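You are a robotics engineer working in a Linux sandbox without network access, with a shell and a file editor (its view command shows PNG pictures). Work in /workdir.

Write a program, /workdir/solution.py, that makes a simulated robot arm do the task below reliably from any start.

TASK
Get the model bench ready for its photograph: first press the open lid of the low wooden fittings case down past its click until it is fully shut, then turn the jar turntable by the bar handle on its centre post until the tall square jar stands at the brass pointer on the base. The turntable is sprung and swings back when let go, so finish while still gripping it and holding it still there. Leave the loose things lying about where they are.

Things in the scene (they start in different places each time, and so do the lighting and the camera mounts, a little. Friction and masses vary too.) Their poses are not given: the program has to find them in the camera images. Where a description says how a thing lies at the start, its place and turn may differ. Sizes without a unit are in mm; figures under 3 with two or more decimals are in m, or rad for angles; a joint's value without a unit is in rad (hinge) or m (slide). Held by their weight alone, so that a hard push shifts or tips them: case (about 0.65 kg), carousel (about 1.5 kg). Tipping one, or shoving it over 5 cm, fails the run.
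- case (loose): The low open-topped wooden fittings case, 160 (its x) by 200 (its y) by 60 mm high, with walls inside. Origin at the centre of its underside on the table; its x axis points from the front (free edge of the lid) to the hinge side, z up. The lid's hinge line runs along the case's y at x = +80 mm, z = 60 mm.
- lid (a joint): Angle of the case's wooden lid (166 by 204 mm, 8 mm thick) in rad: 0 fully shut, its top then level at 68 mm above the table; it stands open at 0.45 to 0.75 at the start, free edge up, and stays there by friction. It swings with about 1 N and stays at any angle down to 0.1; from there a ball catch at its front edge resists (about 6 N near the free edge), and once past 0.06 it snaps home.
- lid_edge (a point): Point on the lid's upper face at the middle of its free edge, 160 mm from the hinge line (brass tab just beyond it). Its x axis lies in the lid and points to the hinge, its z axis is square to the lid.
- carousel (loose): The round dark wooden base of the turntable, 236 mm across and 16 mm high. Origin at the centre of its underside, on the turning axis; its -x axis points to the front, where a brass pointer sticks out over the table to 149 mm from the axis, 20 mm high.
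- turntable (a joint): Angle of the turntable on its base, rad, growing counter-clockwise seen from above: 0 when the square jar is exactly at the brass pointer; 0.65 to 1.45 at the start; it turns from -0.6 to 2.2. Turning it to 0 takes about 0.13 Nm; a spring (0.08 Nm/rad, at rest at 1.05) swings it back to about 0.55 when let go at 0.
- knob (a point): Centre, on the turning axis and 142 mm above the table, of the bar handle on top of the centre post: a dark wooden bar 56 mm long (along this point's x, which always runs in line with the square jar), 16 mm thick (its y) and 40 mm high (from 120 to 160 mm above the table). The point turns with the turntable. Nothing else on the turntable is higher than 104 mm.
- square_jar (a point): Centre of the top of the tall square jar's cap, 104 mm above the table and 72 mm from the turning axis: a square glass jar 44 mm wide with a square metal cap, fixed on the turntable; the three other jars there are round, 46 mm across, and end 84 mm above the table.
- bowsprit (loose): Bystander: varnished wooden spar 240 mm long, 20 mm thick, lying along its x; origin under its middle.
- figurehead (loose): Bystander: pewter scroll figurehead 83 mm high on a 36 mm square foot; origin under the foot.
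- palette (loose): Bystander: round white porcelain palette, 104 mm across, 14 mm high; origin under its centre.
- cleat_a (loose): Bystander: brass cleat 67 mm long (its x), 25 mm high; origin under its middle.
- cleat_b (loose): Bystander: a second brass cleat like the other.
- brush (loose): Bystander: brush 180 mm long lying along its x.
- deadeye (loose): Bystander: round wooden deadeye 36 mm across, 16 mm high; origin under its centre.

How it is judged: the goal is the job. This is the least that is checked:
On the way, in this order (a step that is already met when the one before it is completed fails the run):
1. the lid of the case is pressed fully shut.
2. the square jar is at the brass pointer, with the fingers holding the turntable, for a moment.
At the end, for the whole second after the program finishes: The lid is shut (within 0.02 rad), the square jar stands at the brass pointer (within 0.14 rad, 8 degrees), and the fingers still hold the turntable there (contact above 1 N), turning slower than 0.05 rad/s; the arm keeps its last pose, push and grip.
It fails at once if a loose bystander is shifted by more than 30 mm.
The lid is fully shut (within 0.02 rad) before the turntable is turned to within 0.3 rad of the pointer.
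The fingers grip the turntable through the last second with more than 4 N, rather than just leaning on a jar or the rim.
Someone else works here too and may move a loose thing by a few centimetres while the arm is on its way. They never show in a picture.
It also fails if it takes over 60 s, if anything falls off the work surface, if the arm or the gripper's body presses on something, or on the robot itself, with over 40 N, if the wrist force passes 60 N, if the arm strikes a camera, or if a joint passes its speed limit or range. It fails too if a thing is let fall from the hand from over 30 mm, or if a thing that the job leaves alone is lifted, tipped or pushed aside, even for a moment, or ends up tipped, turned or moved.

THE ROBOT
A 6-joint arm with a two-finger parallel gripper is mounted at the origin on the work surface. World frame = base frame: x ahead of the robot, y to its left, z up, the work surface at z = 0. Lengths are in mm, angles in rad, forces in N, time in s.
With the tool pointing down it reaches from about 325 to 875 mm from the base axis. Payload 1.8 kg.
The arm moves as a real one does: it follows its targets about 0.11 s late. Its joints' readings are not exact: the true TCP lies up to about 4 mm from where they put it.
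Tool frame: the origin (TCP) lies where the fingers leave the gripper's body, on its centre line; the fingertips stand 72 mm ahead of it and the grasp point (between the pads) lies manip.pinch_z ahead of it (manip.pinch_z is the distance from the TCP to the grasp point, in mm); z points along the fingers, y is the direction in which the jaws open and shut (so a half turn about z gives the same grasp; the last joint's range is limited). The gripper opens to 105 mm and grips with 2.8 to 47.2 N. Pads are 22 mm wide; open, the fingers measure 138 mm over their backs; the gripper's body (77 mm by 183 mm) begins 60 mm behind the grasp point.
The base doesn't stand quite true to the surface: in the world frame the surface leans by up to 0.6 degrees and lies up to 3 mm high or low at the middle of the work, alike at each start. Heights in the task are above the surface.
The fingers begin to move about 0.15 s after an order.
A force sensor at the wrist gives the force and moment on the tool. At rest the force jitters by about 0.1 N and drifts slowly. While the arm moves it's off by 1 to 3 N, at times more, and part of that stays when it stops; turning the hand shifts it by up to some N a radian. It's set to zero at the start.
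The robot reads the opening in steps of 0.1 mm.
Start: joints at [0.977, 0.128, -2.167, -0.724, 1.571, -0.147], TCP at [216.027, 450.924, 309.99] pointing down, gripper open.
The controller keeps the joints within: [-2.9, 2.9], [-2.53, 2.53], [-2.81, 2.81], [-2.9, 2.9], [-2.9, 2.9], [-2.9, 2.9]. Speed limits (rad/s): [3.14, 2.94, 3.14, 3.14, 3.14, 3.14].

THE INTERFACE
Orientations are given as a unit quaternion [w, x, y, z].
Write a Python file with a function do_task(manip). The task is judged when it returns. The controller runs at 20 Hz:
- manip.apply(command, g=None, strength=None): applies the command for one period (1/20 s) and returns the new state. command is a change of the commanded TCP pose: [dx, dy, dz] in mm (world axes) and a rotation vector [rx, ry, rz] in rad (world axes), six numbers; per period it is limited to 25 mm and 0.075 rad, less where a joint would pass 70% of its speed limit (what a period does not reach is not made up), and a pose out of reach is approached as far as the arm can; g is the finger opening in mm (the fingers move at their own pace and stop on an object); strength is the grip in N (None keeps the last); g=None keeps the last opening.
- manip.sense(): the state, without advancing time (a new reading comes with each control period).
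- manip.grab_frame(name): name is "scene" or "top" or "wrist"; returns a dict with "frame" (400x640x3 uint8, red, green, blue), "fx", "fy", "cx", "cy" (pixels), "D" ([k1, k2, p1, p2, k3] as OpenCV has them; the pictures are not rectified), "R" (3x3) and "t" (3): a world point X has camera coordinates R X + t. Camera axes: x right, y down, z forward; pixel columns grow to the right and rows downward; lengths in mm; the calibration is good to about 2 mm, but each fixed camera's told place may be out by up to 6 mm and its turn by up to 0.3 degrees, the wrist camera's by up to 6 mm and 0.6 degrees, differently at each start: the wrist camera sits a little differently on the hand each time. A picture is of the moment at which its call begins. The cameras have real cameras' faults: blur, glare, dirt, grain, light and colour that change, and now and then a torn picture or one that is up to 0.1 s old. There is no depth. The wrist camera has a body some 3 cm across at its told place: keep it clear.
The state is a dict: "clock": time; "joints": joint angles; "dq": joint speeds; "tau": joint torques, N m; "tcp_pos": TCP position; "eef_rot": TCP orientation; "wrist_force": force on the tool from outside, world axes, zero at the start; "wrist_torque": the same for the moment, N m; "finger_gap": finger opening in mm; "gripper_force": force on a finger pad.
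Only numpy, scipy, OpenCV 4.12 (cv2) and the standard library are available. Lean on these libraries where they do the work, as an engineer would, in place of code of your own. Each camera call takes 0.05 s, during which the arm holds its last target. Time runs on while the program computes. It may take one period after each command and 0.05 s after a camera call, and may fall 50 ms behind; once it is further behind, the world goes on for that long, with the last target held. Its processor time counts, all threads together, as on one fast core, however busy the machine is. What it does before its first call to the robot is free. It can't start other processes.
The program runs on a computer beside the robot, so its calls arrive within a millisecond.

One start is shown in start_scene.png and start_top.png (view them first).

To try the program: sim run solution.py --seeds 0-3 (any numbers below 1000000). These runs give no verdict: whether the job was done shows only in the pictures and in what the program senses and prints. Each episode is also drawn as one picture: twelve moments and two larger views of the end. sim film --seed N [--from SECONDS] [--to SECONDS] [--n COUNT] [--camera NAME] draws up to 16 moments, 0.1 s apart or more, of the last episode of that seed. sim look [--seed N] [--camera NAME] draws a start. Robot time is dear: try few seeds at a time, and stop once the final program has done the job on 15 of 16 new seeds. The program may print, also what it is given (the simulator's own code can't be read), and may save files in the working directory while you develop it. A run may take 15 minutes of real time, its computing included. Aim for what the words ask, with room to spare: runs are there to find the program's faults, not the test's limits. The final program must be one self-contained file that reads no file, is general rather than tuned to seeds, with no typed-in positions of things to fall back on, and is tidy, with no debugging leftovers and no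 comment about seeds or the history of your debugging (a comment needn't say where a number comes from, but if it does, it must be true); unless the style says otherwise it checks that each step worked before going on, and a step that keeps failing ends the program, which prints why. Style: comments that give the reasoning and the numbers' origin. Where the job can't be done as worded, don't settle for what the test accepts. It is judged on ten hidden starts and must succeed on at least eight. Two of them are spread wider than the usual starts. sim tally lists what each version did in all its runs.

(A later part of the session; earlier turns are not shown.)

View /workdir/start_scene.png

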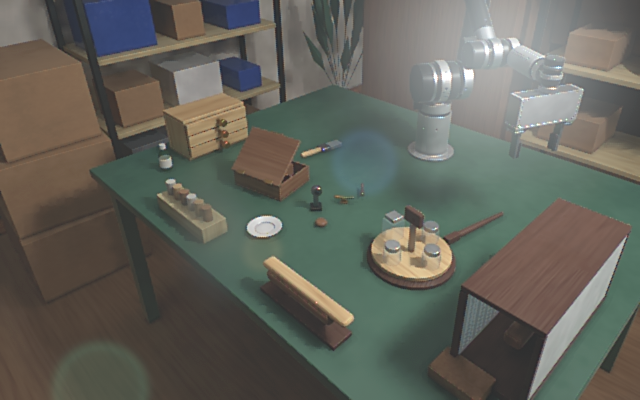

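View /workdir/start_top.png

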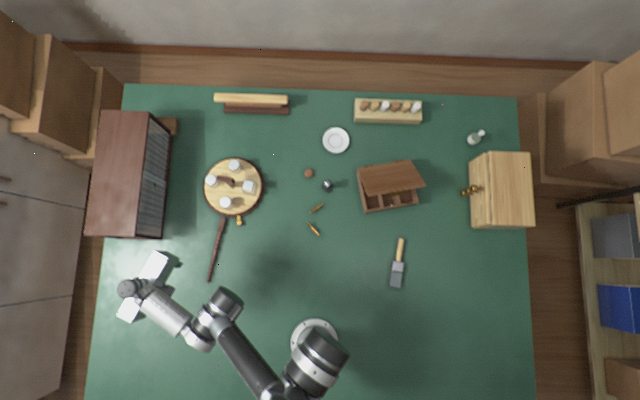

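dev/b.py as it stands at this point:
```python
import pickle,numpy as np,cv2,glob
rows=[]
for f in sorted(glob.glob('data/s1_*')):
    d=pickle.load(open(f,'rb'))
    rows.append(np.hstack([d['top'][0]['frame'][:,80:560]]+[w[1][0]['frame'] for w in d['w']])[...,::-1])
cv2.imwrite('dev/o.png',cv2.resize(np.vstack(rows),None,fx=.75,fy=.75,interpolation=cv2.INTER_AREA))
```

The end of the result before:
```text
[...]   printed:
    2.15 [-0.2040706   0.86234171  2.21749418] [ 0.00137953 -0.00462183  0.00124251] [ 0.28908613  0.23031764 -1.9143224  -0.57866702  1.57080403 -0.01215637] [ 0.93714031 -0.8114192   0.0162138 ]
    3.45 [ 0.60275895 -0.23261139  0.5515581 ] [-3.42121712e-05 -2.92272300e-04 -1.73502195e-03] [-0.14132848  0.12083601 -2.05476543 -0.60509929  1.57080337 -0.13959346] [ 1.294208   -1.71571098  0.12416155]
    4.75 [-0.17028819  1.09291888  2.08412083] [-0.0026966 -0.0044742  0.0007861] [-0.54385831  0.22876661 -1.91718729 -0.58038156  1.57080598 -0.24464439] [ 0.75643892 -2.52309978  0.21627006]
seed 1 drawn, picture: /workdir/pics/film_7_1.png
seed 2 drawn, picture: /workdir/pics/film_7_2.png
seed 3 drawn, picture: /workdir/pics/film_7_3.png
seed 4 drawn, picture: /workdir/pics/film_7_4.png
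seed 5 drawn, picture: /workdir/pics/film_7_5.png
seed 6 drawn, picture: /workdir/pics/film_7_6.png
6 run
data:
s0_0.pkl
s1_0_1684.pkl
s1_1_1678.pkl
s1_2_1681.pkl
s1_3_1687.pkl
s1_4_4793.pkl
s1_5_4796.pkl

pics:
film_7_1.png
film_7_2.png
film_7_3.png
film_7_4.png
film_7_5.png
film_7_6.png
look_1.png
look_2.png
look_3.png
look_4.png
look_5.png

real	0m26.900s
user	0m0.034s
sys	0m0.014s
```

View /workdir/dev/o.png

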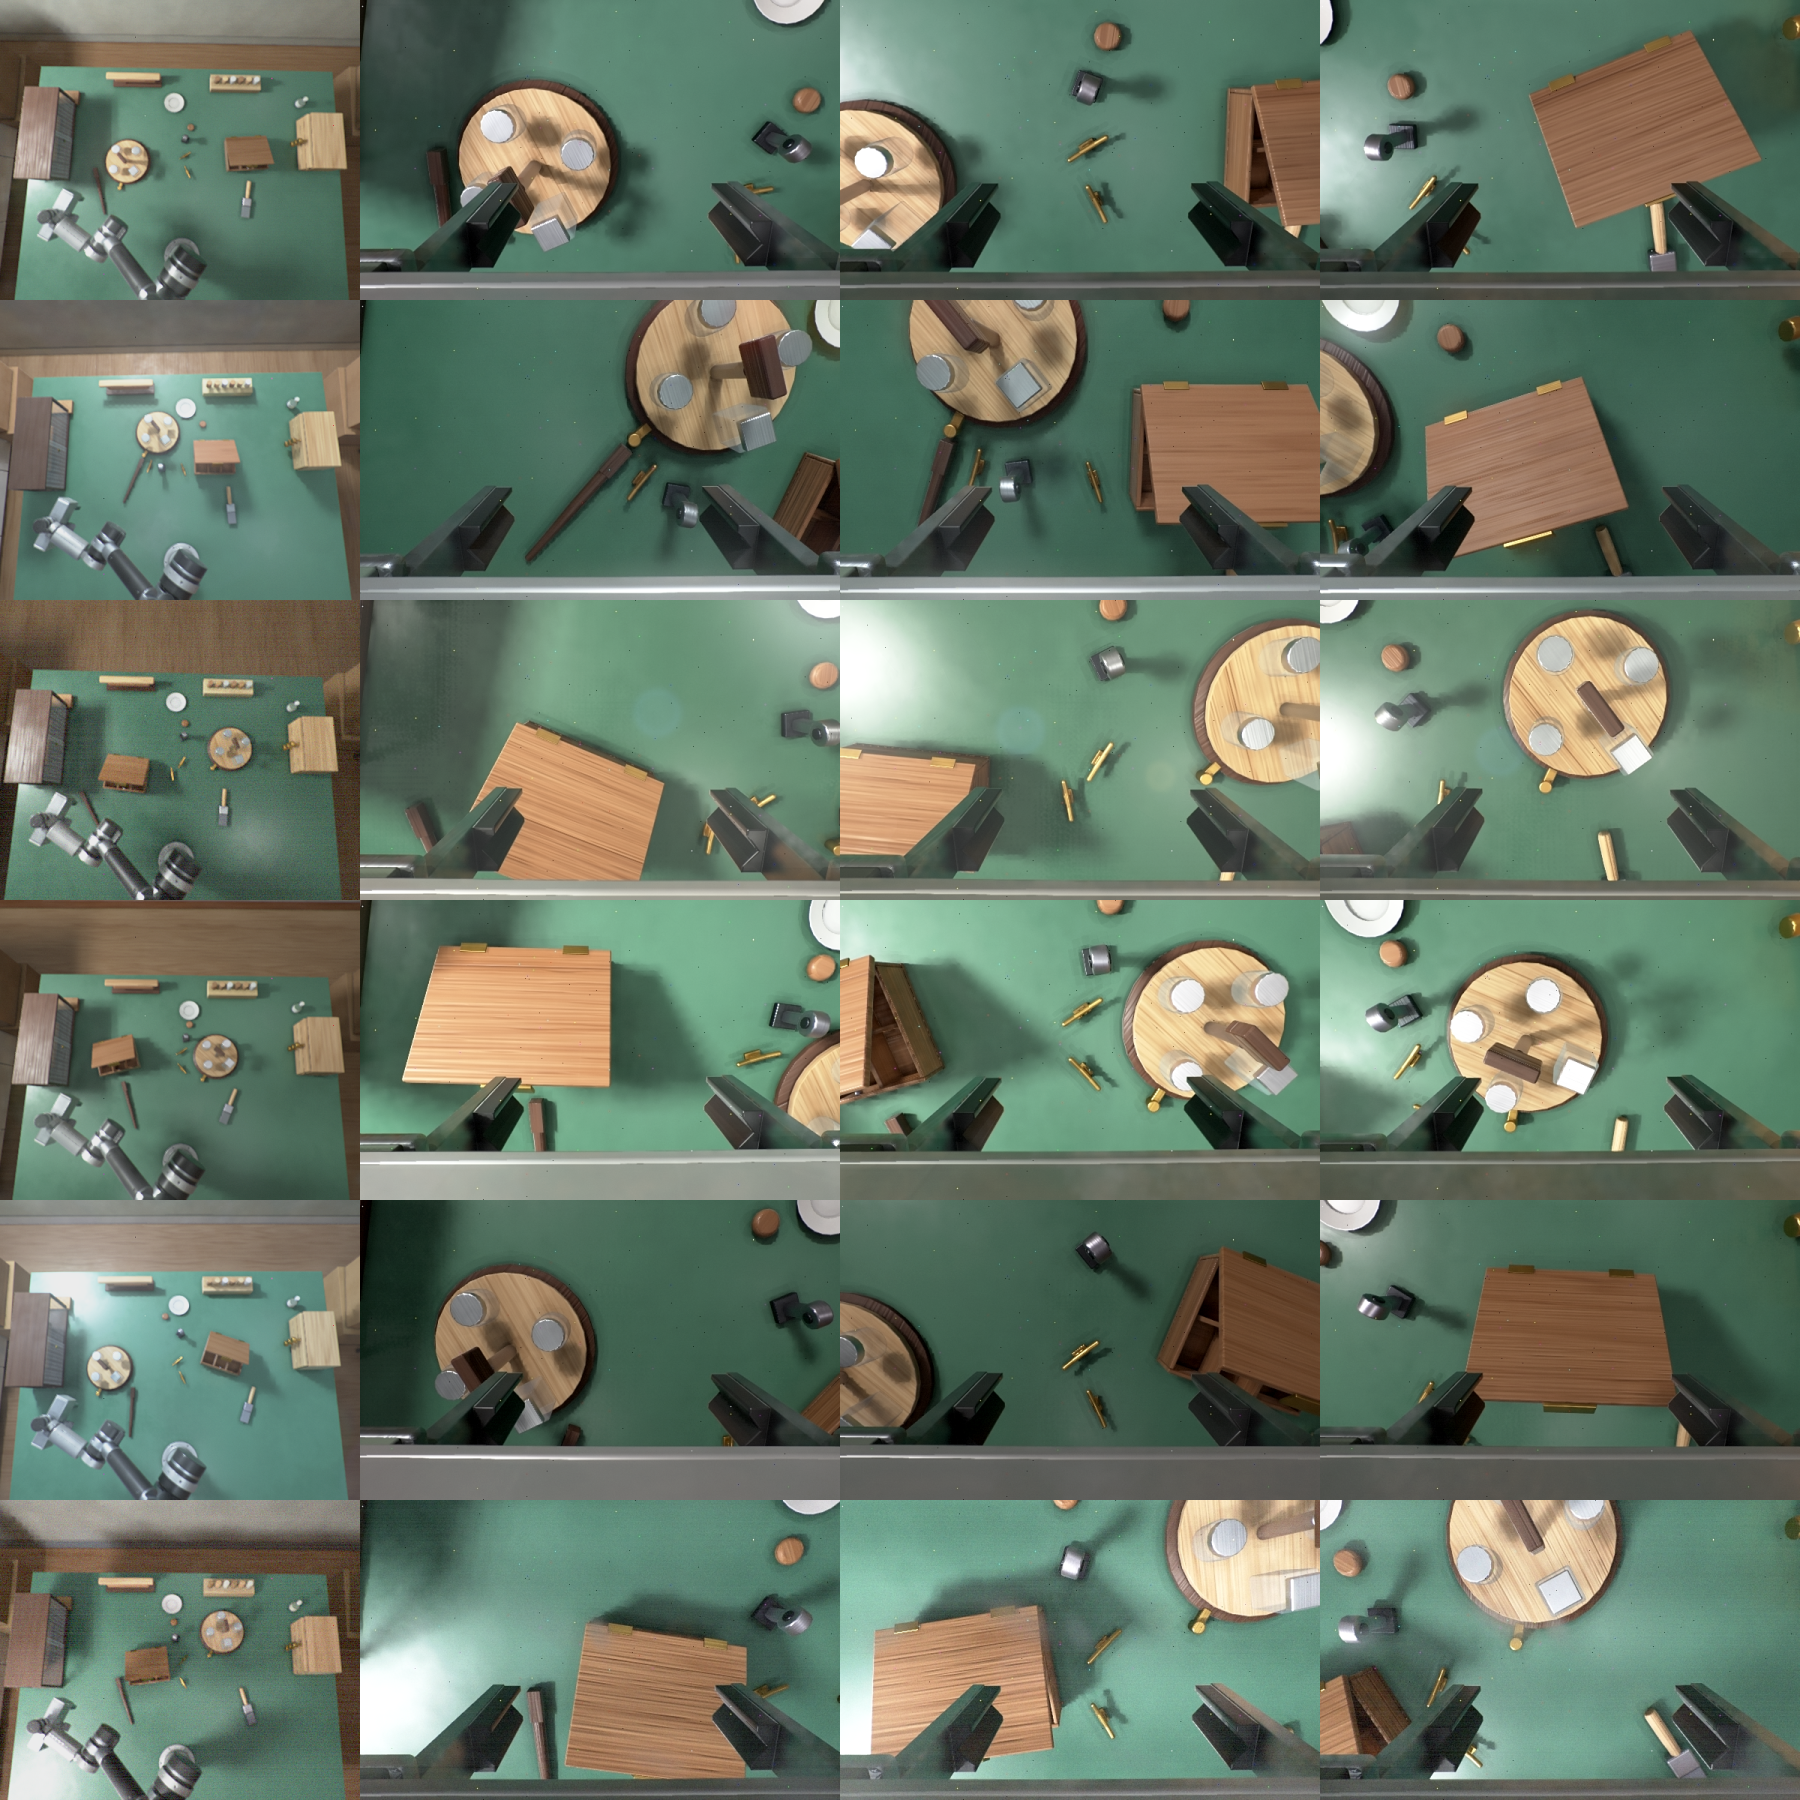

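```bash
cd /workdir; cat > dev/b.py <<'E'
import pickle,numpy as np,cv2,glob
from scipy.spatial.transform import Rotation as Ro
np.set_printoptions(precision=3,suppress=True)
D=[pickle.load(open(f,'rb')) for f in sorted(glob.glob('data/s1_*'))]
for d in D:
  for s,fr in d['w'][:2]:
    q=s['eef_rot'];Rt=Ro.from_quat([*q[1:],q[0]]).as_matrix();c=fr[0];C=-c['R'].T@c['t']
    print(Rt.T@(C-s['tcp_pos']),Ro.from_matrix(Rt.T@c['R'].T).as_euler('xyz',degrees=True),c['fx'])
a=cv2.resize(D[2]['w'][2][1][0]['frame'][...,::-1],None,fx=2.5,fy=2.5,interpolation=cv2.INTER_CUBIC)
b=cv2.resize(D[1]['w'][0][1][0]['frame'][...,::-1],None,fx=2.5,fy=2.5,interpolation=cv2.INTER_CUBIC)
cv2.imwrite('dev/o.png',np.vstack([a,b]))
cv2.imwrite('dev/o2.png',np.vstack([np.hstack([cv2.resize(d['top'][0]['frame'][110:270,120:520,::-1],None,fx=2,fy=2,interpolation=cv2.INTER_CUBIC) for d in D[i:i+2]]) for i in (0,2,4)]))
E
python3 dev/b.py
```

View /workdir/dev/o.png

View /workdir/dev/o2.png

```text
[ 67.431  -6.829 -81.575] [-14.3     0.01   89.938] 393.1
[ 67.43   -6.829 -81.576] [-14.3     0.01   89.938] 393.1
[ 67.431  -6.83  -81.574] [-14.3     0.01   89.938] 393.1
[ 67.43   -6.828 -81.573] [-14.3     0.01   89.938] 393.1
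[ 67.427  -6.84  -81.575] [-14.3     0.01   89.938] 393.1
[ 67.428  -6.84  -81.574] [-14.3     0.01   89.938] 393.1
[ 67.431  -6.828 -81.577] [-14.3     0.01   89.938] 393.1
[ 67.43   -6.828 -81.577] [-14.3     0.01   89.938] 393.1
[ 67.428  -6.836 -81.575] [-14.3     0.01   89.938] 393.1
[ 67.428  -6.838 -81.575] [-14.3     0.01   89.938] 393.1
[ 67.431  -6.829 -81.576] [-14.3     0.01   89.938] 393.1
[ 67.43   -6.828 -81.575] [-14.3     0.01   89.938] 393.1
```

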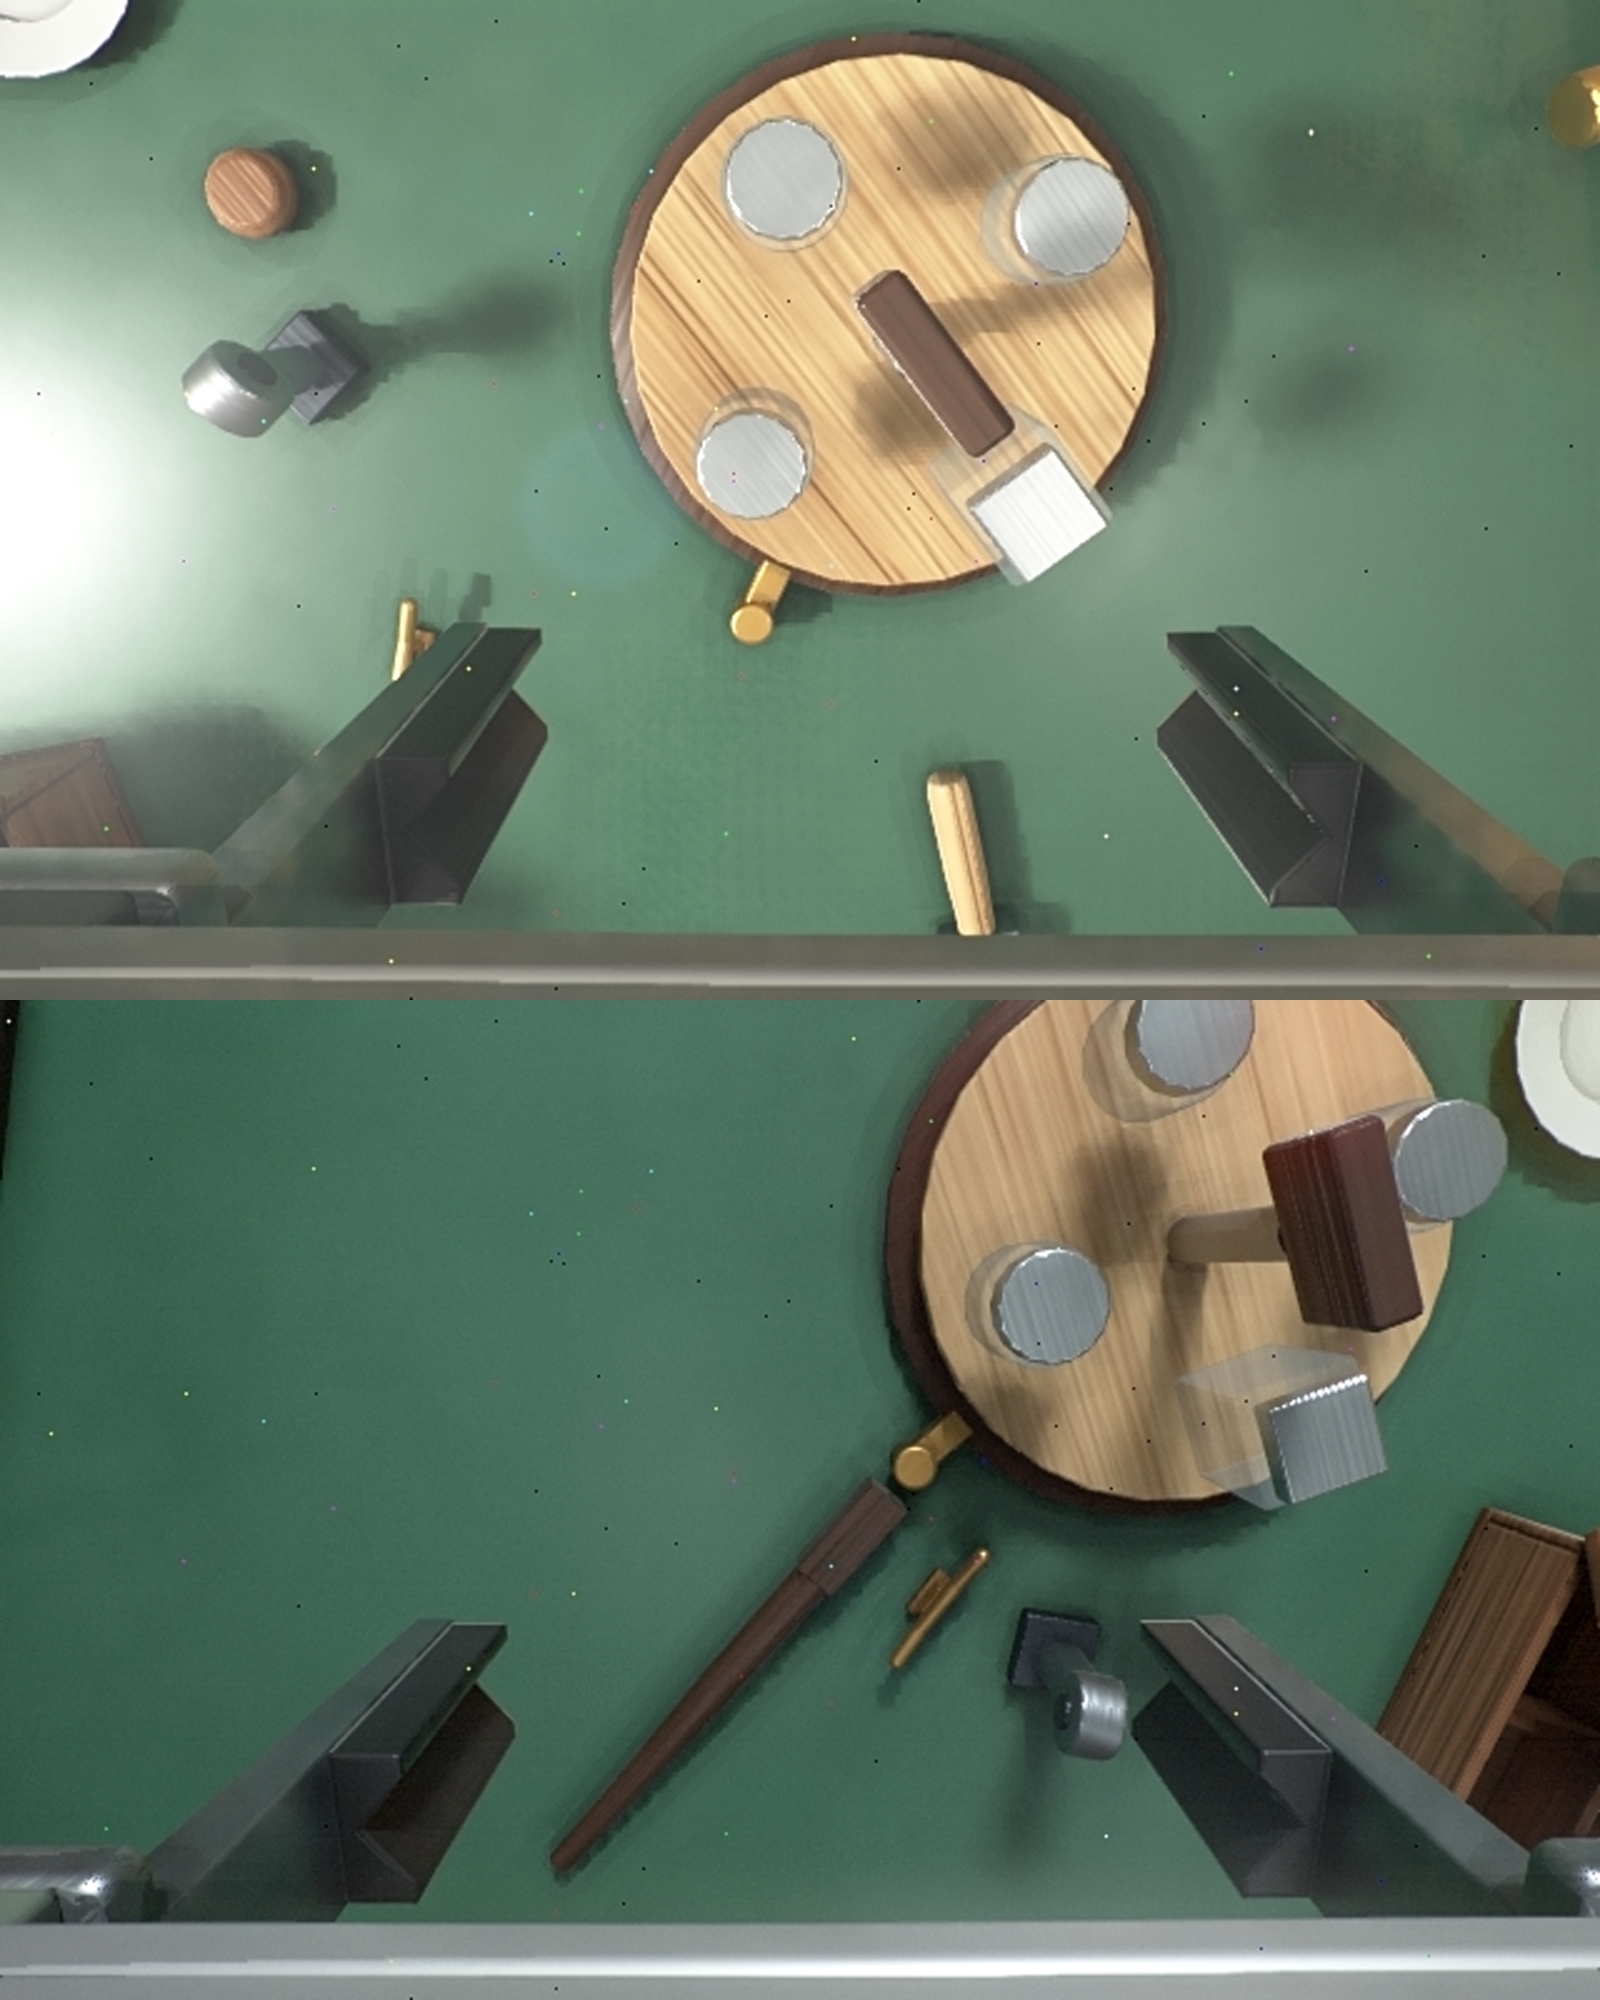

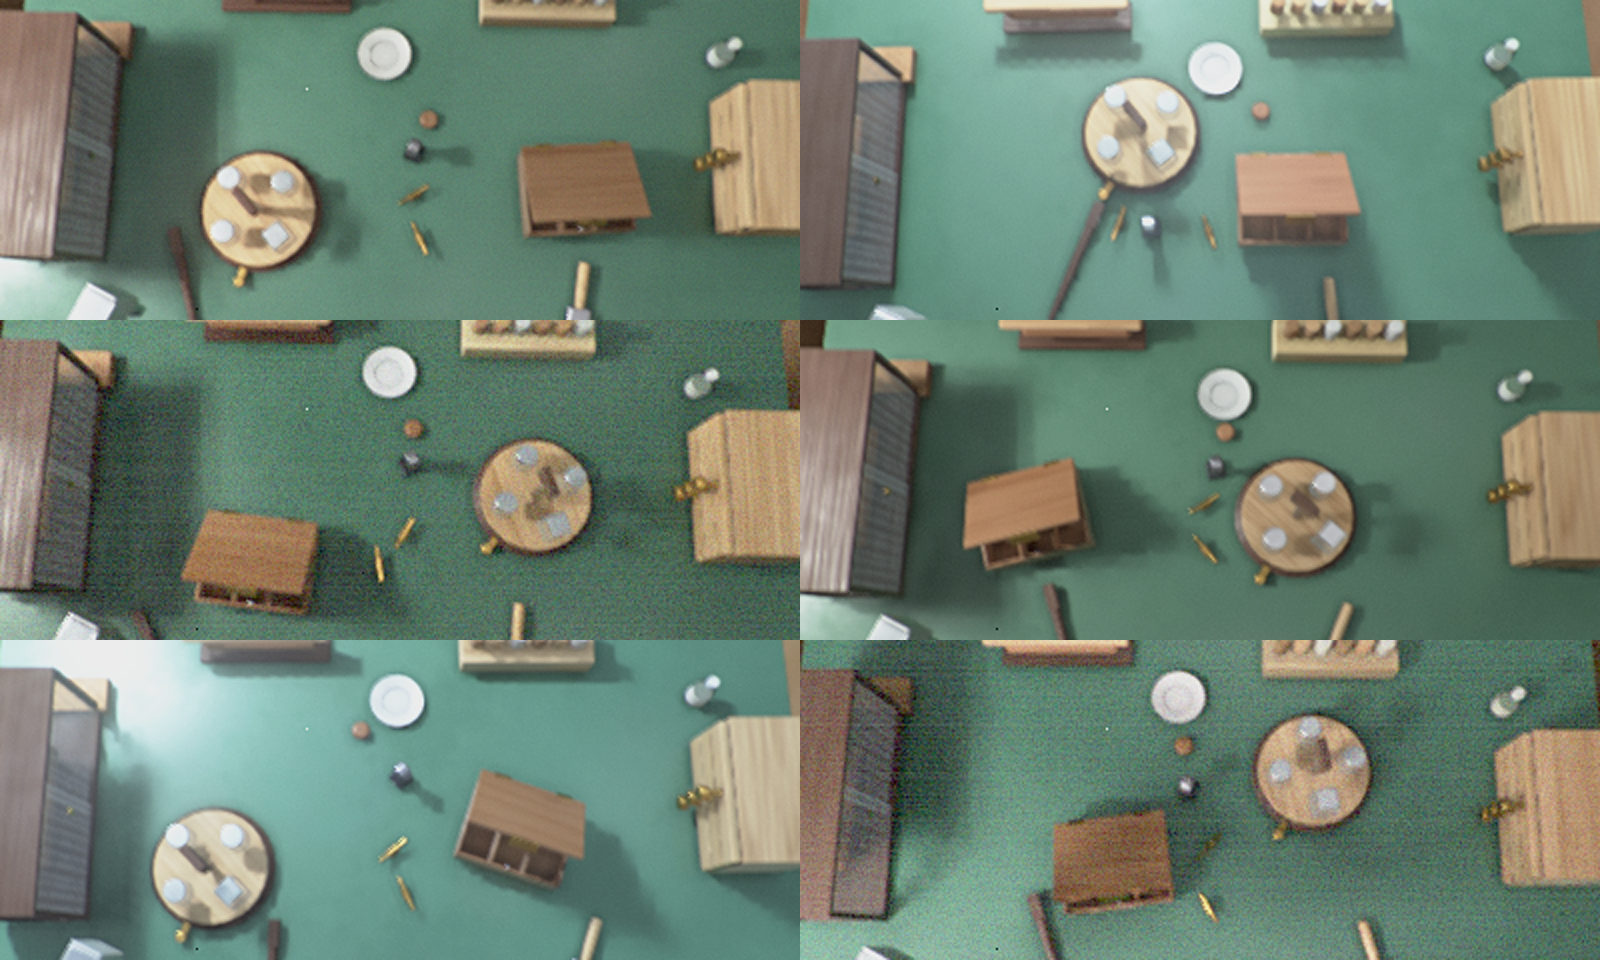

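```bash
cd /workdir; cat > dev/vis.py <<'E'
"""Shut the fittings case, then turn the jar turntable to its pointer and hold it there.

Both things are found by fitting the outlines of simple 3-D models to the pictures: roughly
with the two fixed cameras, then finely with the wrist camera, and once more just before
they are touched, since someone may have moved them. Lengths in mm, angles in rad.
"""
from collections import namedtuple

import cv2
import numpy as np
from scipy.optimize import least_squares
from scipy.spatial.transform import Rotation

cv2.setNumThreads(1)  # processor time is charged for all threads together

# ---------------------------------------------------------------- shapes
# From the task text.
HINGE = np.array([80.0, 0.0, 60.0])
LID_THICKNESS = 8.0
KNOB_HEIGHT, BAR_TOP, BAR_THICKNESS = 142.0, 160.0, 16.0
JAR_ORBIT = 72.0
FINGER_LENGTH, PAD_WIDTH = 72.0, 22.0
# Not in the task text: measured by fitting these same models to wrist pictures.
LID_BACK = 3.0
LID_LEN = 166.0
PLATTER_RADIUS, PLATTER_TOP = 110.0, 30.0
ROUND_CAP_RADIUS, SQUARE_CAP_HALF = 20.0, 18.0
POINTER_HEAD_RADIUS = 9.0
RJ=72.0

# A pose is an array: the origin, the heading of the x axis, the lid's or the turntable's
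# angle, and the lean of the surface about world x and y.
X, Y, Z, YAW, JOINT, LEAN_X, LEAN_Y = range(7)

# A part is the convex hull of its corners. `moves`: it goes with the joint. `edge`: what
# its outline looks like (see edge_response); None for a part that only hides others.
Part = namedtuple("Part", "name corners moves edge")


def box(xs, ys, zs):
    return np.array([(x, y, z) for x in xs for y in ys for z in zs], float)


def cylinder(x, y, radius, zs, sides=32):
    turns = np.arange(sides) * 2 * np.pi / sides
    return np.array([(x + radius * np.cos(a), y + radius * np.sin(a), z) for z in zs for a in turns])


def rotation(vector):
    return cv2.Rodrigues(np.array(vector, float))[0]


def heading(angle):
    return np.array([np.cos(angle), np.sin(angle), 0.0])


def wrap(angle):
    return (angle + np.pi) % (2 * np.pi) - np.pi


class Model:
    """A thing with one hinge joint; its parts are listed from the top down."""

    def __init__(self, name, parts, pivot, axis):
        self.name, self.parts = name, parts
        self.pivot, self.axis = np.array(pivot, float), np.array(axis, float)
        self.corners = np.vstack([part.corners for part in parts])
        self.moves = np.concatenate([[part.moves] * len(part.corners) for part in parts])
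        self.starts = np.cumsum([0] + [len(part.corners) for part in parts])

    def place(self, pose, points, moves):
        """World positions of points given in the thing's own frame with the joint at 0."""
        points = np.asarray(points, float)
        swung = (points - self.pivot) @ rotation(self.axis * pose[JOINT]).T + self.pivot
        points = np.where(np.asarray(moves)[..., None], swung, points)
        turn = rotation([pose[LEAN_X], pose[LEAN_Y], 0]) @ rotation([0, 0, pose[YAW]])
        return points @ turn.T + pose[:3]

    def world_corners(self, pose):
        return self.place(pose, self.corners, self.moves)


def case_model():
    back = HINGE[0] + LID_BACK
    return Model("case", [
        Part("lid", box((back - LID_LEN, back), (-102, 102), (60, 60 + LID_THICKNESS)), True, "wood"),
        Part("body", box((-80, 80), (-100, 100), (0, 60)), False, "wood"),
    ], HINGE, (0, 1, 0))


def carousel_model():
    """With the joint at 0 the square jar stands on -x, at the pointer."""
    round_jars = [(0, RJ), (RJ, 0), (0, -RJ)]
    cap = SQUARE_CAP_HALF
    head = POINTER_HEAD_RADIUS
    return Model("carousel", [
        Part("bar", box((-28, 28), (-8, 8), (120, BAR_TOP)), True, "dark"),
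        Part("cap", box((-JAR_ORBIT - cap, -JAR_ORBIT + cap), (-cap, cap), (104,)), True, "metal"),
        *[Part("cap", cylinder(x, y, ROUND_CAP_RADIUS, (84,), 16), True, "metal") for x, y in round_jars],
        Part("post", cylinder(0, 0, 10, (PLATTER_TOP, 120), 8), True, None),
        Part("jar", box((-JAR_ORBIT - 22, -JAR_ORBIT + 22), (-22, 22), (PLATTER_TOP, 96)), True, None),
        *[Part("jar", cylinder(x, y, 23, (PLATTER_TOP, 76), 12), True, None) for x, y in round_jars],
        Part("platter", cylinder(0, 0, PLATTER_RADIUS, (PLATTER_TOP,), 48), False, "light"),
        Part("base", cylinder(0, 0, 118, (0, 16), 48), False, "wood"),
        Part("pointer", cylinder(head - 149, 0, head, (8, 20), 12), False, "brass"),
        Part("pointer", box((-140, -118), (-6, 6), (8, 16)), False, "brass"),
    ], (0, 0, 0), (0, 0, 1))


CASE, CAROUSEL = case_model(), carousel_model()


# ---------------------------------------------------------------- pictures
class View:
    """A rectified picture, turned into the colour features that outlines are sought in."""

    def __init__(self, shots, state=None):
        """`shots`: frames from one standpoint; `state`: the arm's state for a wrist view."""
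        shot = shots[-1]
        self.R, self.t = shot["R"], shot["t"]
        self.focal = np.array([shot["fx"], shot["fy"]])
        self.centre = np.array([shot["cx"], shot["cy"]])
        self.on_wrist = state is not None
        # The median of three frames drops a torn one; the 3x3 median drops dead pixels.
        a, b, c = (s["frame"] for s in shots)
        frame = cv2.medianBlur(np.maximum(np.minimum(a, b), np.minimum(np.maximum(a, b), c)), 3)
        K = np.array([[shot["fx"], 0, shot["cx"]], [0, shot["fy"], shot["cy"]], [0, 0, 1]])
        self.frame = cv2.undistort(frame, K, shot["D"])
        # Colour ratios hardly change in a shadow; the 20 keeps grain out of dark places.
        red, green, blue = cv2.split(cv2.GaussianBlur(self.frame.astype(np.float32), (0, 0), 0.8) + 20)
        self.features = cv2.merge([np.log(red + green + blue), np.log(red / green), np.log(red / blue)])
        self.blind = np.ones(frame.shape[:2], np.uint8)
        self.blind[6:-6, 6:-6] = 0
        if self.on_wrist:
            self.blank_out_hand(state)

    def blank_out_hand(self, state):
        """Ignore the fingers and the gripper's body, grown by the camera mount's 6-8 mm play."""
        half = state["finger_gap"] / 2
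        solids = [box((-45, 45), (-100, 100), (-10, 0))]
        for side in (-1, 1):
            solids.append(box((-19, 19), (side * (half - 8), side * (half + 24)), (0, FINGER_LENGTH + 3)))
        for solid in solids:
            pixels = self.project(tool_rotation(state).apply(solid) + state["tcp_pos"])
            cv2.fillConvexPoly(self.blind, cv2.convexHull(pixels.astype(np.int32)), 1)

    def project(self, points, mount=None):
        """Pixels of world points. `mount`: the wrist camera's shift and turn off its told pose."""
        local = points @ self.R.T + self.t
        if self.on_wrist and mount is not None:
            local = local @ rotation(mount[3:]).T + mount[:3]
        return local[..., :2] / np.maximum(local[..., 2:], 1.0) * self.focal + self.centre

    def sample(self, pixels):
        return cv2.remap(self.features, pixels.astype(np.float32), None, cv2.INTER_LINEAR,
                         borderMode=cv2.BORDER_REPLICATE)


def tool_rotation(state):
    return Rotation.from_quat(np.roll(state["eef_rot"], -1))


def edge_response(step, edge):
    """How much a step in the features (inside minus outside) looks like this kind of edge.

    `edge` has one name per row of `step`. Wood and brass are redder than the green bench,
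    the platter is lighter than its base, the bar darker than the platter, and the metal
    caps are bluer than the platter. The scales make a plain edge come out at 1 or more.
    """
    light, red_green, red_blue = np.moveaxis(step, -1, 0)
    responses = {"wood": red_green / 0.15, "brass": red_blue / 0.25, "light": light / 0.25,
                 "dark": -light / 0.25, "metal": -red_blue / 0.15}
    return np.select([(edge == name)[:, None] for name in responses], list(responses.values()))


class Outline:
    """Points along the model's visible outlines in one view, with their outward normals."""

    def __init__(self, model, pose, view, mount=None, spacing=5.0):
        self.view = view
        pixels = view.project(model.world_corners(pose), mount)
        hulls = [start + cv2.convexHull(pixels[start:end].astype(np.float32), returnPoints=False)[:, 0]
                 for start, end in zip(model.starts, model.starts[1:])]
        # Paint from the bottom up, so that each pixel holds the number of the topmost part.
        nothing = len(hulls)
        owner = np.full(view.blind.shape, nothing, np.uint8)
        for number in reversed(range(nothing)):
            cv2.fillConvexPoly(owner, np.round(pixels[hulls[number]]).astype(np.int32), number)
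        rows = []
        for number, (part, hull) in enumerate(zip(model.parts, hulls)):
            if part.edge:
                following = np.roll(hull, -1)
                along = np.r_[0, np.cumsum(np.linalg.norm(pixels[following] - pixels[hull], axis=1))]
                at = np.interp(np.arange(spacing / 2, along[-1], spacing), along, np.arange(len(along)))
                side = at.astype(int)
                rows.append((hull[side], following[side], at - side, np.full(len(at), number)))
        first, second, share, number = (np.concatenate(column) for column in zip(*rows))
        tangent = pixels[second] - pixels[first]
        normal = tangent[:, ::-1] * (1, -1) / np.linalg.norm(tangent, axis=1, keepdims=True)
        edge = np.array([str(part.edge) for part in model.parts])[number]
        outside = pixels[first] + share[:, None] * tangent + 2 * normal
        column, row = np.clip(np.round(outside), 0, np.array(owner.shape[::-1]) - 1).astype(int).T
        # A wood edge shows only against the bench; the others wherever nothing is above them.
        seen = (owner[row, column] > np.where(edge == "wood", nothing - 1, number)) & (view.blind[row, column] == 0)
        self.first, self.second, self.share = first[seen], second[seen], share[seen, None]
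        self.normal, self.edge = normal[seen], edge[seen]
        self.part = np.array([part.name for part in model.parts])[number[seen]]
        self.pixels = self.follow(model.world_corners(pose), mount)

    def follow(self, corners, mount):
        """Where the same outline points lie once the model's corners have moved."""
        pixels = self.view.project(corners, mount)
        return pixels[self.first] * (1 - self.share) + pixels[self.second] * self.share

    def response(self, pixels, half_width):
        """Edge response at `pixels` (points x trials x 2), across each point's normal."""
        across = self.normal[:, None] * half_width
        return edge_response(self.view.sample(pixels - across) - self.view.sample(pixels + across), self.edge)

    def nearest_edges(self, reach):
        """Per point: how far along its normal the best edge lies (pixels), and its strength."""
        offsets = np.arange(-reach - 1, reach + 1.1, 0.5)
        response = self.response(self.pixels[:, None] + self.normal[:, None] * offsets[:, None], 1.25)
        best = 1 + np.argmax((response * np.exp(-0.5 * (offsets / reach) ** 2))[:, 1:-1], axis=1)
        before, peak, after = (response[np.arange(len(best)), best + k] for k in (-1, 0, 1))
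        between = np.clip(0.5 * (before - after) / np.minimum(before - 2 * peak + after, -1e-6), -1, 1)
        return offsets[best] + 0.5 * between, np.clip(peak, 0, 1)


def slide(model, pose, views, mount, reach, step):
    """Slide the model over the bench, +-reach in x and y; return the best (score, pose)."""
    ticks = np.arange(-reach, reach + step / 2, step)
    shifts = np.stack(np.meshgrid(ticks, ticks), -1).reshape(-1, 2)
    corners = model.world_corners(pose)
    scores = np.zeros(len(shifts))
    for view in views:
        outline = Outline(model, pose, view, mount, 8.0 if view.on_wrist else 4.0)
        if len(outline.pixels):
            # Over a few cm each outline point moves almost linearly with the shift.
            per_mm = np.stack([outline.follow(corners + axis, mount) - outline.pixels for axis in np.eye(3)[:2]], 1)
            half_width = max(1.5, 0.7 * step * np.abs(per_mm).max(axis=(1, 2)).mean())
            response = outline.response(outline.pixels[:, None] + shifts @ per_mm, half_width)
            scores += np.clip(response, 0, 1).mean(axis=0) / len(views)
    pose = pose.copy()
    pose[:2] += shifts[np.argmax(scores)]
    return scores.max(), pose


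# How far the fit lets each figure stray from 0 (z, leans, mount): about the stated errors.
POSE_SPREAD = np.array([np.inf, np.inf, 4.0, np.inf, np.inf, 0.006, 0.006])
MOUNT_SPREAD = np.array([4.0, 4.0, 4.0, 0.006, 0.006, 0.006])
FIGURE_SCALE = np.r_[1, 1, 1, [0.005] * 4, 1, 1, 1, [0.005] * 3]  # 0.005 rad is 1 mm at 200 mm


def fit(model, pose, views, mount, free, reaches=(8, 5, 3, 2)):
    """Pull the outlines onto the pictures' edges; returns the new pose and mount.

    `free` picks the figures to vary out of the 7 of the pose and the 6 of the mount.
    """
    figures = np.r_[pose, mount]
    spread = np.r_[POSE_SPREAD, MOUNT_SPREAD][free]
    for reach in reaches:
        outlines = [Outline(model, figures[:7], view, figures[7:]) for view in views]
        outlines = [outline for outline in outlines if len(outline.pixels)]
        edges = [outline.nearest_edges(reach) for outline in outlines]

        def misfit(change):
            trial = figures.copy()
            trial[free] += change * FIGURE_SCALE[free]
            corners = model.world_corners(trial[:7])
            gaps = [strength * (np.sum((o.follow(corners, trial[7:]) - o.pixels) * o.normal, axis=1) - offset)
                    for o, (offset, strength) in zip(outlines, edges)]
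            # The small pull towards no change holds any figure that the views leave open.
            return np.concatenate(gaps + [trial[free] / spread, 0.02 * change])

        found = least_squares(misfit, np.zeros(len(free)), loss="soft_l1", f_scale=reach / 4, max_nfev=6)
        figures[free] += found.x * FIGURE_SCALE[free]
    return figures[:7], figures[7:]


def agreement(model, pose, view, mount, part=None):
    """The share of the visible outline (of one part, if named) that has an edge within 2.5 pixels."""
    outline = Outline(model, pose, view, mount, 3.0)
    chosen = outline.part == part if part else np.ones(len(outline.part), bool)
    if chosen.sum() < 8:
        return 0.0
    offset, strength = outline.nearest_edges(5)
    return float(np.mean(((np.abs(offset) < 2.5) & (strength > 0.35))[chosen]))


# ---------------------------------------------------------------- finding the things
NO_MOUNT_ERROR = np.zeros(6)
FLAT = [X, Y, YAW, JOINT]


def wooden_spots(top):
    """Middles of the broad wooden things that the top camera sees within the arm's reach."""
    cell = 5.0
    xs, ys = np.meshgrid(np.arange(100, 1000, cell), np.arange(-800, 800, cell), indexing="ij")
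    red_green = top.sample(top.project(np.dstack([xs, ys, np.full_like(xs, 40.0)])))[..., 1]
    # Most of that area is bare bench; wood is 0.3 or more redder on this scale.
    wood = (red_green > np.median(red_green) + 0.2).astype(np.float32)
    cover = cv2.GaussianBlur(wood, (0, 0), 55 / cell)
    peaks = (cover == cv2.dilate(cover, np.ones((15, 15)))) & (cover > 0.45)
    peaks &= (np.hypot(xs, ys) > 300) & (np.hypot(xs, ys) < 900)
    return np.c_[xs[peaks], ys[peaks]]


def trial_pose(spot, turn, joint):
    """A thing at `spot` whose front is turned by `turn` from facing the robot."""
    return np.array([*spot, 0, np.arctan2(spot[1], spot[0]) + turn, joint, 0, 0])


def best_of(trials):
    return max(trials, key=lambda trial: trial[0])


def find_case(top, scene, spots):
    trials = [slide(CASE, trial_pose(spot, turn, joint), [top, scene], None, 48, 8)
              for spot in spots for turn in np.linspace(-1.5, 1.5, 21) for joint in (0.5, 0.7)]
    score, pose = best_of(trials)
    return score, fit(CASE, pose, [top, scene], NO_MOUNT_ERROR, FLAT, (4, 3, 2))[0]


def best_turn(poses, view, mount, parts):
    """Of these carousel poses, the one in which the named parts sit best on edges."""
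    def score(pose):
        outline = Outline(CAROUSEL, pose, view, mount, 4.0 if view.on_wrist else 2.0)
        response = outline.response(outline.pixels[:, None], 3.0 if view.on_wrist else 1.5)[:, 0]
        return sum(np.clip(response[outline.part == part], 0, 1).sum() / (np.sum(outline.part == part) + 5)
                   for part in parts)
    return max(poses, key=score)


def find_turns(pose, view, mount):
    """With the axis known, find where the pointer points and then the turntable's angle."""
    jar = pose[YAW] + pose[JOINT]
    poses = [trial_pose(pose[:2], turn, 1.05) for turn in np.arange(-1.5, 1.5, 0.03)]
    pose = best_turn(poses, view, mount, ["pointer"])
    poses = [np.r_[pose[:JOINT], joint, 0, 0] for joint in np.arange(0.2, 1.9, 0.04)]
    return best_turn(poses, view, mount, ["cap", "bar"])


def find_carousel(top, spots):
    score, pose = best_of([slide(CAROUSEL, trial_pose(spot, 0, 1.05), [top], None, 48, 4) for spot in spots])
    pose = find_turns(pose, top, None)
    return score, fit(CAROUSEL, pose, [top], NO_MOUNT_ERROR, FLAT, (3, 2))[0]
E
cat > dev/t1.py <<'E'
import pickle,glob,time,sys
sys.path.insert(0,'dev')
from vis import *
import vis
np.set_printoptions(precision=3,suppress=True,linewidth=170)
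def draw(view,items,mount=None,k=2):
    im=cv2.resize(view.frame[...,::-1],None,fx=k,fy=k,interpolation=cv2.INTER_CUBIC)
    im[cv2.resize(view.blind,None,fx=k,fy=k)>0,0]=160
    for m,p in items:
        o=Outline(m,p,view,mount,4)
        if not len(o.pixels): continue
        off,st=o.nearest_edges(5)
        for q,a,b in zip(o.pixels,off,st):
            cv2.circle(im,tuple(np.round((q+.5)*k-.5).astype(int)),1,(0,255,0) if abs(a)<2.5 and b>.35 else (0,0,255),-1)
    return im
if __name__=='__main__':
  ims=[];res=[]
  for f in sorted(glob.glob('data/s[01]_*')):
    d=pickle.load(open(f,'rb'));t=time.process_time()
    top,scene=View(d['top']),View(d['scene']);sp=wooden_spots(top)
    s1,c=find_case(top,scene,sp);t1=time.process_time();s2,k=find_carousel(top,sp)
    print(f,len(sp),'%.2f %.2f'%(t1-t,time.process_time()-t1),round(s1,2),c[:5],round(s2,2),k[:5])
    print('   case',[round(find_case(top,scene,[s])[0],2) for s in sp],'car',[round(find_carousel(top,[s])[0],2) for s in sp],[round(agreement(m,p,top,None),2) for m,p in((CASE,c),(CAROUSEL,k))])
    ims.append(np.hstack([draw(top,[(CASE,c),(CAROUSEL,k)])[240:520,300:1000],draw(scene,[(CASE,c),(CAROUSEL,k)])[240:520,400:1100]]));res.append((f,c,k))
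  cv2.imwrite('dev/o.png',np.vstack(ims));pickle.dump(res,open('dev/coarse.pkl','wb'))
E
python3 dev/t1.py
```

View /workdir/dev/o.png

```text
data/s0_0.pkl 2 0.17 0.12 0.72 [440.95  280.612   0.      0.151   0.853] 0.71 [506.243 -95.989   0.     -0.073   1.312]
   case [np.float64(0.72), np.float64(0.59)] car [np.float64(0.27), np.float64(0.71)] [0.45, 0.98]
data/s1_0_1684.pkl 4 0.30 0.14 1.0 [ 504.455 -313.101    0.       0.069    0.485] 0.66 [458.034 284.631   0.     -0.237   0.966]
   case [np.float64(0.2), np.float64(0.22), np.float64(0.4), np.float64(1.0)] car [np.float64(0.2), np.float64(0.19), np.float64(0.66), np.float64(0.29)] [0.99, 0.99]
data/s1_1_1678.pkl 16 1.04 0.20 0.97 [ 499.809 -163.484    0.      -0.014    0.679] 0.64 [636.084 121.272   0.     -0.557   1.208]
   case [np.float64(0.22), np.float64(0.23), np.float64(0.22), np.float64(0.23), np.float64(0.22), np.float64(0.22), np.float64(0.22), np.float64(0.23), np.float64(0.23), np.float64(0.23), np.float64(0.23), np.float64(0.23), np.float64(0.23), np.float64(0.22), np.float64(0.97), np.float64(0.43)] car [np.float64(0.04), np.float64(0.04), np.float64(0.04), np.float64(0.04), np.float64(0.04), np.float64(0.04), np.float64(0.04), np.float64(0.04), np.float64(0.04), np.float64(0.04), np.float64(0.04), np.float64(0.04), np.float64(0.04), np.float64(0.04), np.float64(0.27), np.float64(0.64)] [1.0, 0.97]
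data/s1_2_1681.pkl 3 0.24 0.13 0.96 [413.827 258.747   0.     -0.109   0.66 ] 0.77 [ 560.763 -268.136    0.      -0.712    1.077]
   case [np.float64(0.23), np.float64(0.96), np.float64(0.5)] car [np.float64(0.2), np.float64(0.35), np.float64(0.77)] [0.99, 0.97]
data/s1_3_1687.pkl 4 0.29 0.13 0.92 [501.952 329.004   0.      0.267   0.718] 0.84 [ 514.381 -172.099    0.      -0.512    1.369]
   case [np.float64(0.17), np.float64(0.25), np.float64(0.48), np.float64(0.92)] car [np.float64(0.2), np.float64(0.17), np.float64(0.84), np.float64(0.36)] [0.89, 0.96]
data/s1_4_4793.pkl 3 0.24 0.13 0.96 [ 507.536 -227.292    0.      -0.334    0.794] 0.62 [449.389 348.067   0.     -0.413   1.187]
   case [np.float64(0.29), np.float64(0.43), np.float64(0.96)] car [np.float64(0.19), np.float64(0.62), np.float64(0.28)] [0.96, 0.97]
data/s1_5_4796.pkl 3 0.21 0.12 1.0 [460.198 143.936   0.      0.153   0.48 ] 0.68 [ 643.688 -226.378    0.      -0.495    0.696]
   case [np.float64(0.2), np.float64(1.0), np.float64(0.51)] car [np.float64(0.14), np.float64(0.3), np.float64(0.68)] [1.0, 0.96]
```

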